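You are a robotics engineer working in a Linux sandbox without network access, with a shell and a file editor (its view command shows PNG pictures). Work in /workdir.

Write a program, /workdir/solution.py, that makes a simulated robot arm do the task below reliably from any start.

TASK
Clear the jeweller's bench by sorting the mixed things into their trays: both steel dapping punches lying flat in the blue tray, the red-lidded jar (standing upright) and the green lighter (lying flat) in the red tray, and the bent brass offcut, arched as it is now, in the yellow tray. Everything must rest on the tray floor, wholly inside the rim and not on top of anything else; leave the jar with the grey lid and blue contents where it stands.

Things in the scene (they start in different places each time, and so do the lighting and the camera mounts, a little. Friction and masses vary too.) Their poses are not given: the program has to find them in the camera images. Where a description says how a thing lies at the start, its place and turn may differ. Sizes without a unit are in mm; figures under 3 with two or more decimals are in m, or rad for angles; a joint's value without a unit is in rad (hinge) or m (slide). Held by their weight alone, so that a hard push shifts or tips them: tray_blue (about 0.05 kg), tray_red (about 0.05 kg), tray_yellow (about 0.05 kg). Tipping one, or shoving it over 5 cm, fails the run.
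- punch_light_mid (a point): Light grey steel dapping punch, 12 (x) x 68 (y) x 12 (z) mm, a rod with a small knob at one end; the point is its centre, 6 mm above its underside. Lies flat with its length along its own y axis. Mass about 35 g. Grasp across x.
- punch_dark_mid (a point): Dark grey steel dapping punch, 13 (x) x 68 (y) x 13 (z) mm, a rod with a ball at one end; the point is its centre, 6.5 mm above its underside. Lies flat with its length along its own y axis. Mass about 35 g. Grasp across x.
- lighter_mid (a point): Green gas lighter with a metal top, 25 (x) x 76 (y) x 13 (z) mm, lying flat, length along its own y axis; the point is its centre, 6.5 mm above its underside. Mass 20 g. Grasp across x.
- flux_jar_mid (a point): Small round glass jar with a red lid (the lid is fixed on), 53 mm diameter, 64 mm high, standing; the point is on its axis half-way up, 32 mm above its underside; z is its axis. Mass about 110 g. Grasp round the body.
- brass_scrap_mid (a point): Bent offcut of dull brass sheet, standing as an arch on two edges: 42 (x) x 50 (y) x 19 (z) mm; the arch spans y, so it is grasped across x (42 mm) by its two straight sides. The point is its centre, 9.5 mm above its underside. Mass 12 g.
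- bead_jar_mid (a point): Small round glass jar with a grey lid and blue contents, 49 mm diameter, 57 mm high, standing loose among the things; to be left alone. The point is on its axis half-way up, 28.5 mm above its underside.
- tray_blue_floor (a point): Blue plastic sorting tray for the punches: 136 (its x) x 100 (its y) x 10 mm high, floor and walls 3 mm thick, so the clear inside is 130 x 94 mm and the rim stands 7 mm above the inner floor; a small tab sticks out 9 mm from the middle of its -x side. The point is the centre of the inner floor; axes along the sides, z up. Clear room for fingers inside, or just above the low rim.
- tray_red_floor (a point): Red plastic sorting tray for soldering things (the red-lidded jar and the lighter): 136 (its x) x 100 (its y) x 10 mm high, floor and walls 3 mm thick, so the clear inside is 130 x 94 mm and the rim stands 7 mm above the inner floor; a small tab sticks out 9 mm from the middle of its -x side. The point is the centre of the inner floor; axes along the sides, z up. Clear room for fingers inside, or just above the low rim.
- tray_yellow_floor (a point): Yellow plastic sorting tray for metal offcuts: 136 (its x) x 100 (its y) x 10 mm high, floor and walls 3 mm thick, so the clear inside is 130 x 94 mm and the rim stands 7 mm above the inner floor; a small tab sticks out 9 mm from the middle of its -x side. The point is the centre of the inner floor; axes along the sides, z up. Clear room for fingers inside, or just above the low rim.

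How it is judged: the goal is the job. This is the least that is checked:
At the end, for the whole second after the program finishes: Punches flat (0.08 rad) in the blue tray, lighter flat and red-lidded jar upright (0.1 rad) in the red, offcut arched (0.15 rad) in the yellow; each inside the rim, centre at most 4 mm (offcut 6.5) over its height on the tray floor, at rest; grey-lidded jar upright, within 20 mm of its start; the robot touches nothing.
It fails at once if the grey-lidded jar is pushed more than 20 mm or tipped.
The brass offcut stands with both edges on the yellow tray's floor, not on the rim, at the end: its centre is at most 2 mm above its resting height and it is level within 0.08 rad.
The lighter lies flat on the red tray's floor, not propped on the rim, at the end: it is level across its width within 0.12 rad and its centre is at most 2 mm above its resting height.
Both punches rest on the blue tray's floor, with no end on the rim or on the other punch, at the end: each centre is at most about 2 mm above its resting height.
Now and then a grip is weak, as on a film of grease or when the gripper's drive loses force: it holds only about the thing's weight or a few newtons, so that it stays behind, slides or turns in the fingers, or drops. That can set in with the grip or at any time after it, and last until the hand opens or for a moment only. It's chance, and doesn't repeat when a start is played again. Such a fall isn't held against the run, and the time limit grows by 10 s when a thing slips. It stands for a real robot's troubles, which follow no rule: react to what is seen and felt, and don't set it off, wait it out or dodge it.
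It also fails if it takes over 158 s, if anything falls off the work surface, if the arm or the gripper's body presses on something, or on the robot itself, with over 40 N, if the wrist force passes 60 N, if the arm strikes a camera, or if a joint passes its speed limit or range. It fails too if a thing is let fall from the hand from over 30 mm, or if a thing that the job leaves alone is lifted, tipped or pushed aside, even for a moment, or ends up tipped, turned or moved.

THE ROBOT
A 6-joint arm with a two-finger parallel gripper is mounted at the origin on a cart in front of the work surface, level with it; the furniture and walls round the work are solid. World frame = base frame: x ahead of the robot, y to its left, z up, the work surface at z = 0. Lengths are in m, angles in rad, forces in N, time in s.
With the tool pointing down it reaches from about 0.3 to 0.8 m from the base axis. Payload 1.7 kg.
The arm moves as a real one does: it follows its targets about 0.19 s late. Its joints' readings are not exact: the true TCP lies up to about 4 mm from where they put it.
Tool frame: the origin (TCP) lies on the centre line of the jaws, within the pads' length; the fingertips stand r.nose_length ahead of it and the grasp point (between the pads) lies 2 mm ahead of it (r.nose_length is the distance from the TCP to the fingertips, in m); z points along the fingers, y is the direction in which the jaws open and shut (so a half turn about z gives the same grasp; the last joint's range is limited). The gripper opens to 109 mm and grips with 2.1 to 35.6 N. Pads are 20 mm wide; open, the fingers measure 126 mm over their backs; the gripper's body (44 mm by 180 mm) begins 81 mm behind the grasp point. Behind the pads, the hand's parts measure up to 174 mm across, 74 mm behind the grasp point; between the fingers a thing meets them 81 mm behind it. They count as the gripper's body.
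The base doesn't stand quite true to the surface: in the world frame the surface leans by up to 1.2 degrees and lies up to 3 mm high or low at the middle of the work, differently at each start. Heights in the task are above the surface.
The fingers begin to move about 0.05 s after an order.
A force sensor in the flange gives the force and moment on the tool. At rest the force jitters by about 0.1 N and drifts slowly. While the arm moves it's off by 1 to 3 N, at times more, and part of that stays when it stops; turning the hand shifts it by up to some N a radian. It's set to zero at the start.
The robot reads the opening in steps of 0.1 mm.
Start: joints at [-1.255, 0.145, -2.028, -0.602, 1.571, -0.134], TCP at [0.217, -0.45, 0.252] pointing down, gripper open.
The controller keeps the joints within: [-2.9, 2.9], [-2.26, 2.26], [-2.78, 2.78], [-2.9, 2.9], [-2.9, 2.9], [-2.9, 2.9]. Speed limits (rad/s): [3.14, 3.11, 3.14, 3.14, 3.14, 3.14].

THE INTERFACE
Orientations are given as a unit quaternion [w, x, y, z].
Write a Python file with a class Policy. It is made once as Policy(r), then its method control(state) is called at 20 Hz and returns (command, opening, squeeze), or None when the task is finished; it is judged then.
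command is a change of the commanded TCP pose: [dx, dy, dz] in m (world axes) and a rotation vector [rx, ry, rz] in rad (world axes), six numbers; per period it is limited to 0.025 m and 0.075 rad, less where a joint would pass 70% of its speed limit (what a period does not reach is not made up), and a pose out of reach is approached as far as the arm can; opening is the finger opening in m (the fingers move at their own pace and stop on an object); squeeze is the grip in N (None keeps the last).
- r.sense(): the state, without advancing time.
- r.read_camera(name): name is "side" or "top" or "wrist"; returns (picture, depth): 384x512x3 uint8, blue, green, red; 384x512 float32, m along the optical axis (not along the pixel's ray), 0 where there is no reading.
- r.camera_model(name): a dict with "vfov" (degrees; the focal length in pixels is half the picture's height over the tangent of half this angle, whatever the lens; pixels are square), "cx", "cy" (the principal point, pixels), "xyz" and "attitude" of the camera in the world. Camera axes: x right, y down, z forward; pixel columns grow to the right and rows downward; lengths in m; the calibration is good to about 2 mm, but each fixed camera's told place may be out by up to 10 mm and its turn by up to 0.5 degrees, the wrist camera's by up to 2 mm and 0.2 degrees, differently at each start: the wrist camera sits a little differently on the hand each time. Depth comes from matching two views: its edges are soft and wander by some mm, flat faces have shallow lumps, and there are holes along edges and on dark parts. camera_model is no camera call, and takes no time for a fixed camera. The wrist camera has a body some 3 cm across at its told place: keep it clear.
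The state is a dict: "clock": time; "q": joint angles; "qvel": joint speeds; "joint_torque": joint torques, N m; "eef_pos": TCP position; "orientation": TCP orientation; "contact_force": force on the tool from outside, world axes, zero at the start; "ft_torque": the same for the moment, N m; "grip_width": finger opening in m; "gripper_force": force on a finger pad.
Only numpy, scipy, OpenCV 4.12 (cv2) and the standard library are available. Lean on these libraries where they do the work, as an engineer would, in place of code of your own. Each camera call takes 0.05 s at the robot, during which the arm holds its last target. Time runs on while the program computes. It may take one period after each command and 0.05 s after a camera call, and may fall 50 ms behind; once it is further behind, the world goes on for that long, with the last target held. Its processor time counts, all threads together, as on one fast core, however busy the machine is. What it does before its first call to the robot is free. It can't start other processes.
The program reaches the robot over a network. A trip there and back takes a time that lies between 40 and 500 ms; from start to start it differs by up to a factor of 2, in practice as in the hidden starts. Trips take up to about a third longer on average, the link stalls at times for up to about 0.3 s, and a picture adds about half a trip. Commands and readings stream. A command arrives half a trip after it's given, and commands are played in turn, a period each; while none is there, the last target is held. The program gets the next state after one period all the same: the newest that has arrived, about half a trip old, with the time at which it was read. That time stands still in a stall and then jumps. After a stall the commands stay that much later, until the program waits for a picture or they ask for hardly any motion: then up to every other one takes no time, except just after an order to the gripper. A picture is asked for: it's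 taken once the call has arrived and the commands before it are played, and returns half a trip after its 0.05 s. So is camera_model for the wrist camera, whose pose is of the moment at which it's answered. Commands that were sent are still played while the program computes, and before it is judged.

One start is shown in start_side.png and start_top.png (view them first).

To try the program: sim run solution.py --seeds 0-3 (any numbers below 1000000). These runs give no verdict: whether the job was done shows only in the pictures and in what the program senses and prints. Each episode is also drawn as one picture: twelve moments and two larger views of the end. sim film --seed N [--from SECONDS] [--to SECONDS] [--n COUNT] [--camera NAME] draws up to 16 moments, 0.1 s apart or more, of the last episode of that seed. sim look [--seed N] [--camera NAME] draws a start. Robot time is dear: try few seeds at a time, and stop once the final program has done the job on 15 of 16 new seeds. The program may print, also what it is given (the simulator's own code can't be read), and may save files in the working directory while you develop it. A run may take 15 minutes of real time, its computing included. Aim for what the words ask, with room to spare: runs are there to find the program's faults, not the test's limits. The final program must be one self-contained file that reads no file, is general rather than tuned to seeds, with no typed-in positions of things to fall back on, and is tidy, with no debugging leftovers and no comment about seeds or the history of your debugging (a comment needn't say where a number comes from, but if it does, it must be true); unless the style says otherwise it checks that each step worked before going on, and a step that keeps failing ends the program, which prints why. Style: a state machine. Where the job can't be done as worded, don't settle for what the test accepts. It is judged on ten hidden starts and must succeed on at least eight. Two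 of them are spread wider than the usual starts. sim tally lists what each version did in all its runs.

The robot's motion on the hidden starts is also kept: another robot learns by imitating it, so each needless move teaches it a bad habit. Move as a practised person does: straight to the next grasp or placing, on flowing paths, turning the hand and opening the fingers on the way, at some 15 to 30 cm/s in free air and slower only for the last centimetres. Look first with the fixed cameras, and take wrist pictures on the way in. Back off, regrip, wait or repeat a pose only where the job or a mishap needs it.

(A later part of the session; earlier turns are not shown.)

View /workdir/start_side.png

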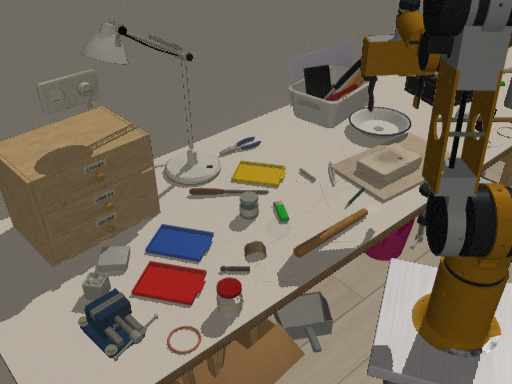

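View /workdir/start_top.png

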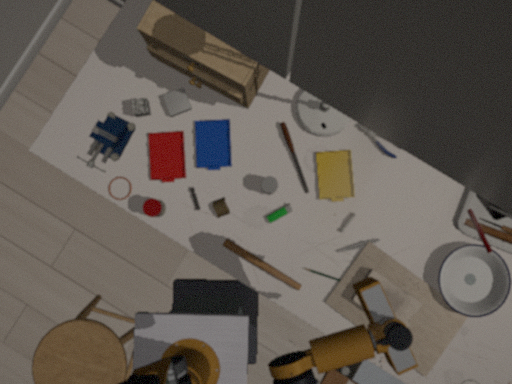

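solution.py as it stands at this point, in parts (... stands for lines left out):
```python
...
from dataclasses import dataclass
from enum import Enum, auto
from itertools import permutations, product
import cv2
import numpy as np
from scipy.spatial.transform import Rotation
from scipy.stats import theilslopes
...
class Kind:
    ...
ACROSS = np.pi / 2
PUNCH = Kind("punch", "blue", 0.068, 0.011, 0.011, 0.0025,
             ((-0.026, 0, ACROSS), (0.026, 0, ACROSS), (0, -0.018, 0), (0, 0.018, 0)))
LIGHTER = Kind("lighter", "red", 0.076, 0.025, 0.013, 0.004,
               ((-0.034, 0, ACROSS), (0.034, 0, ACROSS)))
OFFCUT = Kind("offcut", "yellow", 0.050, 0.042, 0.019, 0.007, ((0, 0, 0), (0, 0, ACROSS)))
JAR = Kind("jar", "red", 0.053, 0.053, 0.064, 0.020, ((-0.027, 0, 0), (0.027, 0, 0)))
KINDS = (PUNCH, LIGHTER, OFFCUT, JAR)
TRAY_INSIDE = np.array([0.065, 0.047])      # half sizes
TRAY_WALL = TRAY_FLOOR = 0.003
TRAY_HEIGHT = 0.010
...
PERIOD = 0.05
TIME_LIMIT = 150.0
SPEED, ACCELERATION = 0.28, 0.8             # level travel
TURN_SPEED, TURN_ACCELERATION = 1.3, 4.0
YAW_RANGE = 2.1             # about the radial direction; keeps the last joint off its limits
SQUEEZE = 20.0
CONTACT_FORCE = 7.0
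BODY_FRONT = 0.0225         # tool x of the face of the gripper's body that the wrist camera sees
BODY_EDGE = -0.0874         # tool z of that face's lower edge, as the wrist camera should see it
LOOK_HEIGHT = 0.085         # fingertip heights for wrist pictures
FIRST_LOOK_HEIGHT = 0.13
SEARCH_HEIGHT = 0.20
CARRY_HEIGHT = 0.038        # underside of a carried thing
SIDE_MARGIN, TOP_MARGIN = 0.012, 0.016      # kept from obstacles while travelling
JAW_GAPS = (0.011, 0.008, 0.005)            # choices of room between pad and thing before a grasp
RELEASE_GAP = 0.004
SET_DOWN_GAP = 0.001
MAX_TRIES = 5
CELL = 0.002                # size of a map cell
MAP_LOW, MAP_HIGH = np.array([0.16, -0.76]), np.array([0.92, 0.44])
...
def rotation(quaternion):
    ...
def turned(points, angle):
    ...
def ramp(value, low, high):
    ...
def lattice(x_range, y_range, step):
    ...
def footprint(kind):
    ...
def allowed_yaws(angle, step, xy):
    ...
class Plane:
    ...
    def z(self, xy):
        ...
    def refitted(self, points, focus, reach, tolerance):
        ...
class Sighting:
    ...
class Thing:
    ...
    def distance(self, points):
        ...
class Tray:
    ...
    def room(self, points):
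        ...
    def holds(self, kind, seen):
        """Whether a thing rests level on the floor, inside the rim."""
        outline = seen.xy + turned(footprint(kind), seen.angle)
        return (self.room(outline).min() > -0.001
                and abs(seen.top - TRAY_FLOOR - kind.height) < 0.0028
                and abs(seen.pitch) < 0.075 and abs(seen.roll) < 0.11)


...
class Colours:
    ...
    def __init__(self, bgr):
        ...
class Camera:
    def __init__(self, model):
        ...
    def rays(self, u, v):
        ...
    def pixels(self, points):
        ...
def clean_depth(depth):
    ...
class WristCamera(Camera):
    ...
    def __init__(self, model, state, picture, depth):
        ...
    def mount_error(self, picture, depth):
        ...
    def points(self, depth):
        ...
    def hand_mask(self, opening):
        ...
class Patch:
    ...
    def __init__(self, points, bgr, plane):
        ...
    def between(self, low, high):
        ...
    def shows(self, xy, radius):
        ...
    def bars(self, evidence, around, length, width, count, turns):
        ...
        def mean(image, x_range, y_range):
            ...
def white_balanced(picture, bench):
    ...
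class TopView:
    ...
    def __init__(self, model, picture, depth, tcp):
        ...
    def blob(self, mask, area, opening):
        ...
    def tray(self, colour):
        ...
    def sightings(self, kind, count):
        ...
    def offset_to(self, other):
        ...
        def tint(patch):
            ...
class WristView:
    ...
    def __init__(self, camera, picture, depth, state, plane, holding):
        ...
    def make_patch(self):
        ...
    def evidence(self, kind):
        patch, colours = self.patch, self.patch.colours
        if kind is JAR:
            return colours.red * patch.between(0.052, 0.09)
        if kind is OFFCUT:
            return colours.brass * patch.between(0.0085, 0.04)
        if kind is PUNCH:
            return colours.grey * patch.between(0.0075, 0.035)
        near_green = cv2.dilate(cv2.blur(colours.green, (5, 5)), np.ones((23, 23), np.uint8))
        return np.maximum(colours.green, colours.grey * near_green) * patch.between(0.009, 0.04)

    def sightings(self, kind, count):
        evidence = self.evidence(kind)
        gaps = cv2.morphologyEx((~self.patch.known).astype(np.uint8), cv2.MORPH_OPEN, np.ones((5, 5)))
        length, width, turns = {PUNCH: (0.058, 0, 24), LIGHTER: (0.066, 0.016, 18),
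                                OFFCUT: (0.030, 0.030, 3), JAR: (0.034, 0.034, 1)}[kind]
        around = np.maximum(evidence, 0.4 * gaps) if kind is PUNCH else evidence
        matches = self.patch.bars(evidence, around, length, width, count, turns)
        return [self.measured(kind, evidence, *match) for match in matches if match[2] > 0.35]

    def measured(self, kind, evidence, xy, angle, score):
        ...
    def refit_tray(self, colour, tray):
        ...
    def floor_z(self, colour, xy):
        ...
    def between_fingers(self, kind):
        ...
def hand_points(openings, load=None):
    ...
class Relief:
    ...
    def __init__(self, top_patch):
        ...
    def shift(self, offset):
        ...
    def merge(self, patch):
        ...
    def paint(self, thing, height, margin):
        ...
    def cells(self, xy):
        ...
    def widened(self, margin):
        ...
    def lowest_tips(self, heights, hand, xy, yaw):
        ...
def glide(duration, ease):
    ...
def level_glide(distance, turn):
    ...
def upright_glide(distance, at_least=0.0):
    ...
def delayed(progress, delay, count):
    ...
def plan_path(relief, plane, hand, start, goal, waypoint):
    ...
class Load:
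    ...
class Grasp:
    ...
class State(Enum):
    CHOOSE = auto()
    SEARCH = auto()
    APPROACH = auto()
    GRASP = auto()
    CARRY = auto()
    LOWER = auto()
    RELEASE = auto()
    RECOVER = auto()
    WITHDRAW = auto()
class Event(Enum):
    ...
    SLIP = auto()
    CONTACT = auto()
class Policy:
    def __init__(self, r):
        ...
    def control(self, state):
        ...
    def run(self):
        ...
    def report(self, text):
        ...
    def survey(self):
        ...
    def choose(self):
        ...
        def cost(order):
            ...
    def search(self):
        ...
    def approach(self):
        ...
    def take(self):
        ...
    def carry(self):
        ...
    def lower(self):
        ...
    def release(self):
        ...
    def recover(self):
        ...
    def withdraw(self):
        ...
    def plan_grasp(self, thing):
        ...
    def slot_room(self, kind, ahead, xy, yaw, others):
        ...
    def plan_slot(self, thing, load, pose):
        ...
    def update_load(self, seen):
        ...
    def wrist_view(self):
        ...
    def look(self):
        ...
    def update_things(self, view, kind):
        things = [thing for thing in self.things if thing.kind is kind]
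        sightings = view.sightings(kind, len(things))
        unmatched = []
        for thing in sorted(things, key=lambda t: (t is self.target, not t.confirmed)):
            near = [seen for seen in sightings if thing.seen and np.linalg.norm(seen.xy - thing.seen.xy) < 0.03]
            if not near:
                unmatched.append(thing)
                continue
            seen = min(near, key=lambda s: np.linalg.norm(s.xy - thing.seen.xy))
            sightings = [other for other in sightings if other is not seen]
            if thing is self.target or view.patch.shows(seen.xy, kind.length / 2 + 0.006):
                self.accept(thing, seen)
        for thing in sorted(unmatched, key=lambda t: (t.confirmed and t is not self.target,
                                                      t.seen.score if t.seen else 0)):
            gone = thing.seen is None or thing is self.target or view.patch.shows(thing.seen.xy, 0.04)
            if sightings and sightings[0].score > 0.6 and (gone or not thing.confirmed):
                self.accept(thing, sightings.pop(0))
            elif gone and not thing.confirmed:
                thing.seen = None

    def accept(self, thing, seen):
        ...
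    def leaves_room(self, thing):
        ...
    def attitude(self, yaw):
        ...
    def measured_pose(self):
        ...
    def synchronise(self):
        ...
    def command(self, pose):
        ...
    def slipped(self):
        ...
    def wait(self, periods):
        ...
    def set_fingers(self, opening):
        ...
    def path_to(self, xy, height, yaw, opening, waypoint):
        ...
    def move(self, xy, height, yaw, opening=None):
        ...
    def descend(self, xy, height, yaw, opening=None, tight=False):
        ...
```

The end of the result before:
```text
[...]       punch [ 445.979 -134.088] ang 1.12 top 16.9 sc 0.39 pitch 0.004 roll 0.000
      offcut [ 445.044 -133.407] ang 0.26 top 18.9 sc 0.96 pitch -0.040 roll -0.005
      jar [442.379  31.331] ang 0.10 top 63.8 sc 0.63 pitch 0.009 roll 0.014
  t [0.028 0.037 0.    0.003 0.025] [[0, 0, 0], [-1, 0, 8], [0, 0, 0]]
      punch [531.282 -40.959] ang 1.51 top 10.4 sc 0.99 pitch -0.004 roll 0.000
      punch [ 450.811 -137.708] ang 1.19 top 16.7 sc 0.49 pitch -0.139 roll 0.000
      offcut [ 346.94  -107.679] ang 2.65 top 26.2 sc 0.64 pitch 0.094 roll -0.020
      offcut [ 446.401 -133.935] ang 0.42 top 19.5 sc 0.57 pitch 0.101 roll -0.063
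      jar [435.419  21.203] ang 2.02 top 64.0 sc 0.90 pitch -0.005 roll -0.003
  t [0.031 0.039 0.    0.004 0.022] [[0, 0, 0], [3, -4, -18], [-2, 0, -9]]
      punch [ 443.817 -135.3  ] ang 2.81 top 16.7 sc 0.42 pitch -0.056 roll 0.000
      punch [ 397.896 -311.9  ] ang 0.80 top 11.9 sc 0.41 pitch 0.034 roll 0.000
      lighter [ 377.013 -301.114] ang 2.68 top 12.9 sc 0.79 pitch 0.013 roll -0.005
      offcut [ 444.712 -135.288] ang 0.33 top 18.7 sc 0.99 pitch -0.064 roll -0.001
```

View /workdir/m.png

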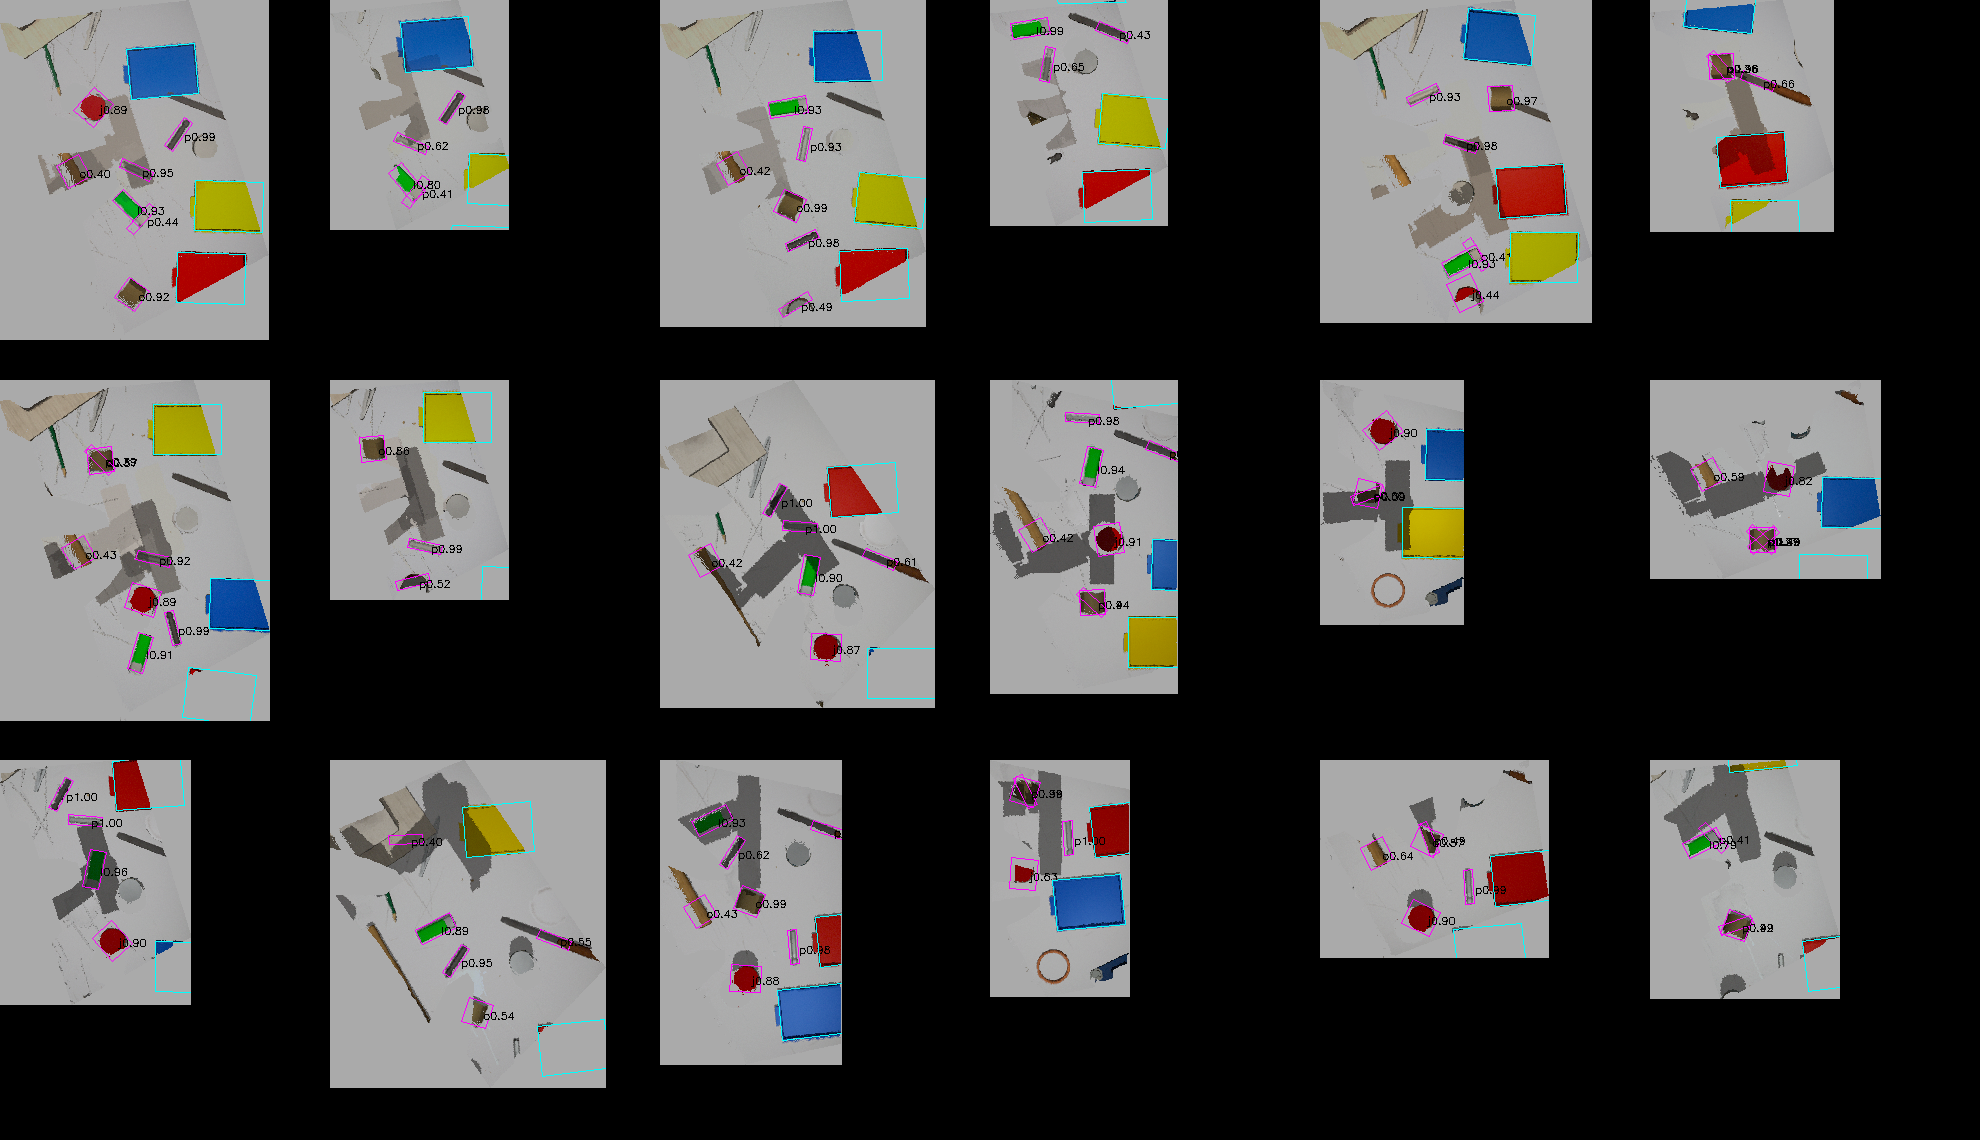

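```bash
cd /workdir; cat > ed3.py <<'E'
s=open('solution.py').read()
def rep(a,b):
    global s
    assert a in s,a
    s=s.replace(a,b)
rep("return colours.grey * patch.between(0.0075, 0.035)","return colours.grey * (1 - colours.brass) * patch.between(0.0075, 0.028)")
rep('''        around = np.maximum(evidence, 0.4 * gaps) if kind is PUNCH else evidence
''','''        around = evidence
        if kind is PUNCH:       # a longer bar may go on lower down, or out of sight
            around = np.maximum(self.patch.colours.grey * self.patch.between(0.004, 0.02), 0.4 * gaps)
''')
rep("sightings[0].score > 0.6 and","sightings[0].score > 0.72 and")
rep("and abs(seen.pitch) < 0.075 and","and abs(seen.pitch) < (0.25 if kind is OFFCUT else 0.075) and")
open('solution.py','w').write(s)
E
python3 ed3.py
cat > tail.py <<'E'

import pickle as _pk, time as _tm
_Base=Policy
class _R:
    def __init__(s,r,log): s.r=r;s.log=log;s.nose_length=r.nose_length
    def sense(s): return s.r.sense()
    def camera_model(s,n):
        m=s.r.camera_model(n);s.log['models'][n]=m;return m
    def read_camera(s,n):
        a=s.r.sense();p=s.r.read_camera(n);s.log['pics'].append((n,p,a,s.r.sense(),s.log.get('st')));return p
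class Policy(_Base):
    def __init__(s,r):
        s.log={'models':{},'pics':[],'ticks':[],'notes':[]};super().__init__(_R(r,s.log))
        for n in ('choose','search','approach','take','carry','lower','release','recover','withdraw'):
            def mk(n,f):
                def g():
                    s.log['st']=(n,s.target.name if s.target else None);return (yield from f())
                return g
            setattr(s,n,mk(n,getattr(s,n)))
    def note(s,*a): print('      .',*a)
    def update_load(s,seen):
        l=s.load;h0=l.hang;a0=l.ahead
        s.note('w %.1f hang %.1f | seen hang %.1f ahead %.1f/%.1f pitch %.3f'%(l.width*1e3,h0*1e3,1e3*(s.pose[2]-s.plane.z(s.pose)-seen.top+l.kind.height),1e3*turned(seen.xy-s.pose[:2],-s.pose[3])[0],a0*1e3,seen.pitch))
        super().update_load(seen)
    def report(s,t):
        th=s.target
        if th.seen is not None and ('placed' in t or 'seem' in t):
            tr=s.trays[th.kind.tray];q=th.seen
            t+=' top %.1f pitch %.3f room %.1f'%((q.top-th.kind.height-.003)*1e3,q.pitch,1e3*tr.room(q.xy+turned(footprint(th.kind),q.angle)).min())
        super().report(t)
    def control(s,st):
        t=_tm.process_time()
        try: o=super().control(st)
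        except Exception:
            import traceback;print(traceback.format_exc());o=None
        s.log['ticks'].append((st,getattr(s,'pose',np.zeros(4)).copy(),s.opening,s.log.get('st'),_tm.process_time()-t,None if o is None else o[0]))
        if o is None:
            s.log['final']=[(t.name,t.done,None if t.seen is None else (t.seen.xy,t.seen.angle)) for t in s.things]
            n='/workdir/runs/r%d.pkl'%(int(_tm.time()*1000)%10**8);_pk.dump(s.log,open(n,'wb'));print(n[9:])
        return o
E
mkdir -p runs; cat solution.py tail.py > dev.py; sim run dev.py --seeds 0-1
```

```text
seed 0: stopped at 26.67 s: the arm or the gripper's body pressed on something with over 40 N (gripper body/arm wrist3 on drawer_chest_c14) (26.67 s, 0.08 s of it while the program computed)
  peaks (forces smoothed over 0.04 s; joint_speed as a share of its limit): {'wrist_N': 41.92, 'joint_speed': 0.43}
  printed:
          . w 23.9 hang 4.2 | seen hang 3.5 ahead -5.1/-0.0 pitch -0.012
      7.7 s  lighter: placed top 0.1 pitch -0.006 room 6.9
          . w 37.5 hang 8.5 | seen hang 7.6 ahead -2.1/0.0 pitch 0.108
     12.9 s  offcut: placed top -0.4 pitch 0.200 room 18.9
     14.4 s  second punch: not where it was expected
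     16.1 s  first punch: not where it was expected
          . w 49.3 hang 20.6 | seen hang 23.5 ahead 0.4/0.0 pitch 0.008
     22.4 s  jar: placed top 0.1 pitch -0.001 room 6.5
seed 1: stopped at 35.08 s: the arm or the gripper's body pressed on something with over 40 N (gripper body/arm wrist3 on desk_lamp_post_c0) (35.08 s, 0.13 s of it while the program computed)
  peaks (forces smoothed over 0.04 s; joint_speed as a share of its limit): {'wrist_N': 42.07, 'joint_speed': 0.46}
  printed:
          . w 11.6 hang 2.6 | seen hang 1.0 ahead 1.0/-0.0 pitch 0.012
      7.5 s  second punch: placed top 0.5 pitch 0.012 room 11.9
     12.1 s  lighter: slipped out of the fingers
          . w 23.7 hang 7.1 | seen hang 5.7 ahead -0.9/-0.0 pitch -0.019
     18.5 s  lighter: placed top 0.1 pitch -0.004 room 8.5
          . w 37.6 hang 8.8 | seen hang 8.7 ahead 1.0/-0.0 pitch -0.107
     24.9 s  offcut: placed top -0.2 pitch -0.015 room 23.8
     26.3 s  first punch: not where it was expected
          . w 51.0 hang 21.4 | seen hang 22.0 ahead 4.7/-0.0 pitch 0.008
     33.8 s  jar: placed top 0.3 pitch 0.002 room 13.5
seed 0 drawn, picture: /workdir/pics/film_22_0.png
seed 1 drawn, picture: /workdir/pics/film_22_1.png
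2 run
```

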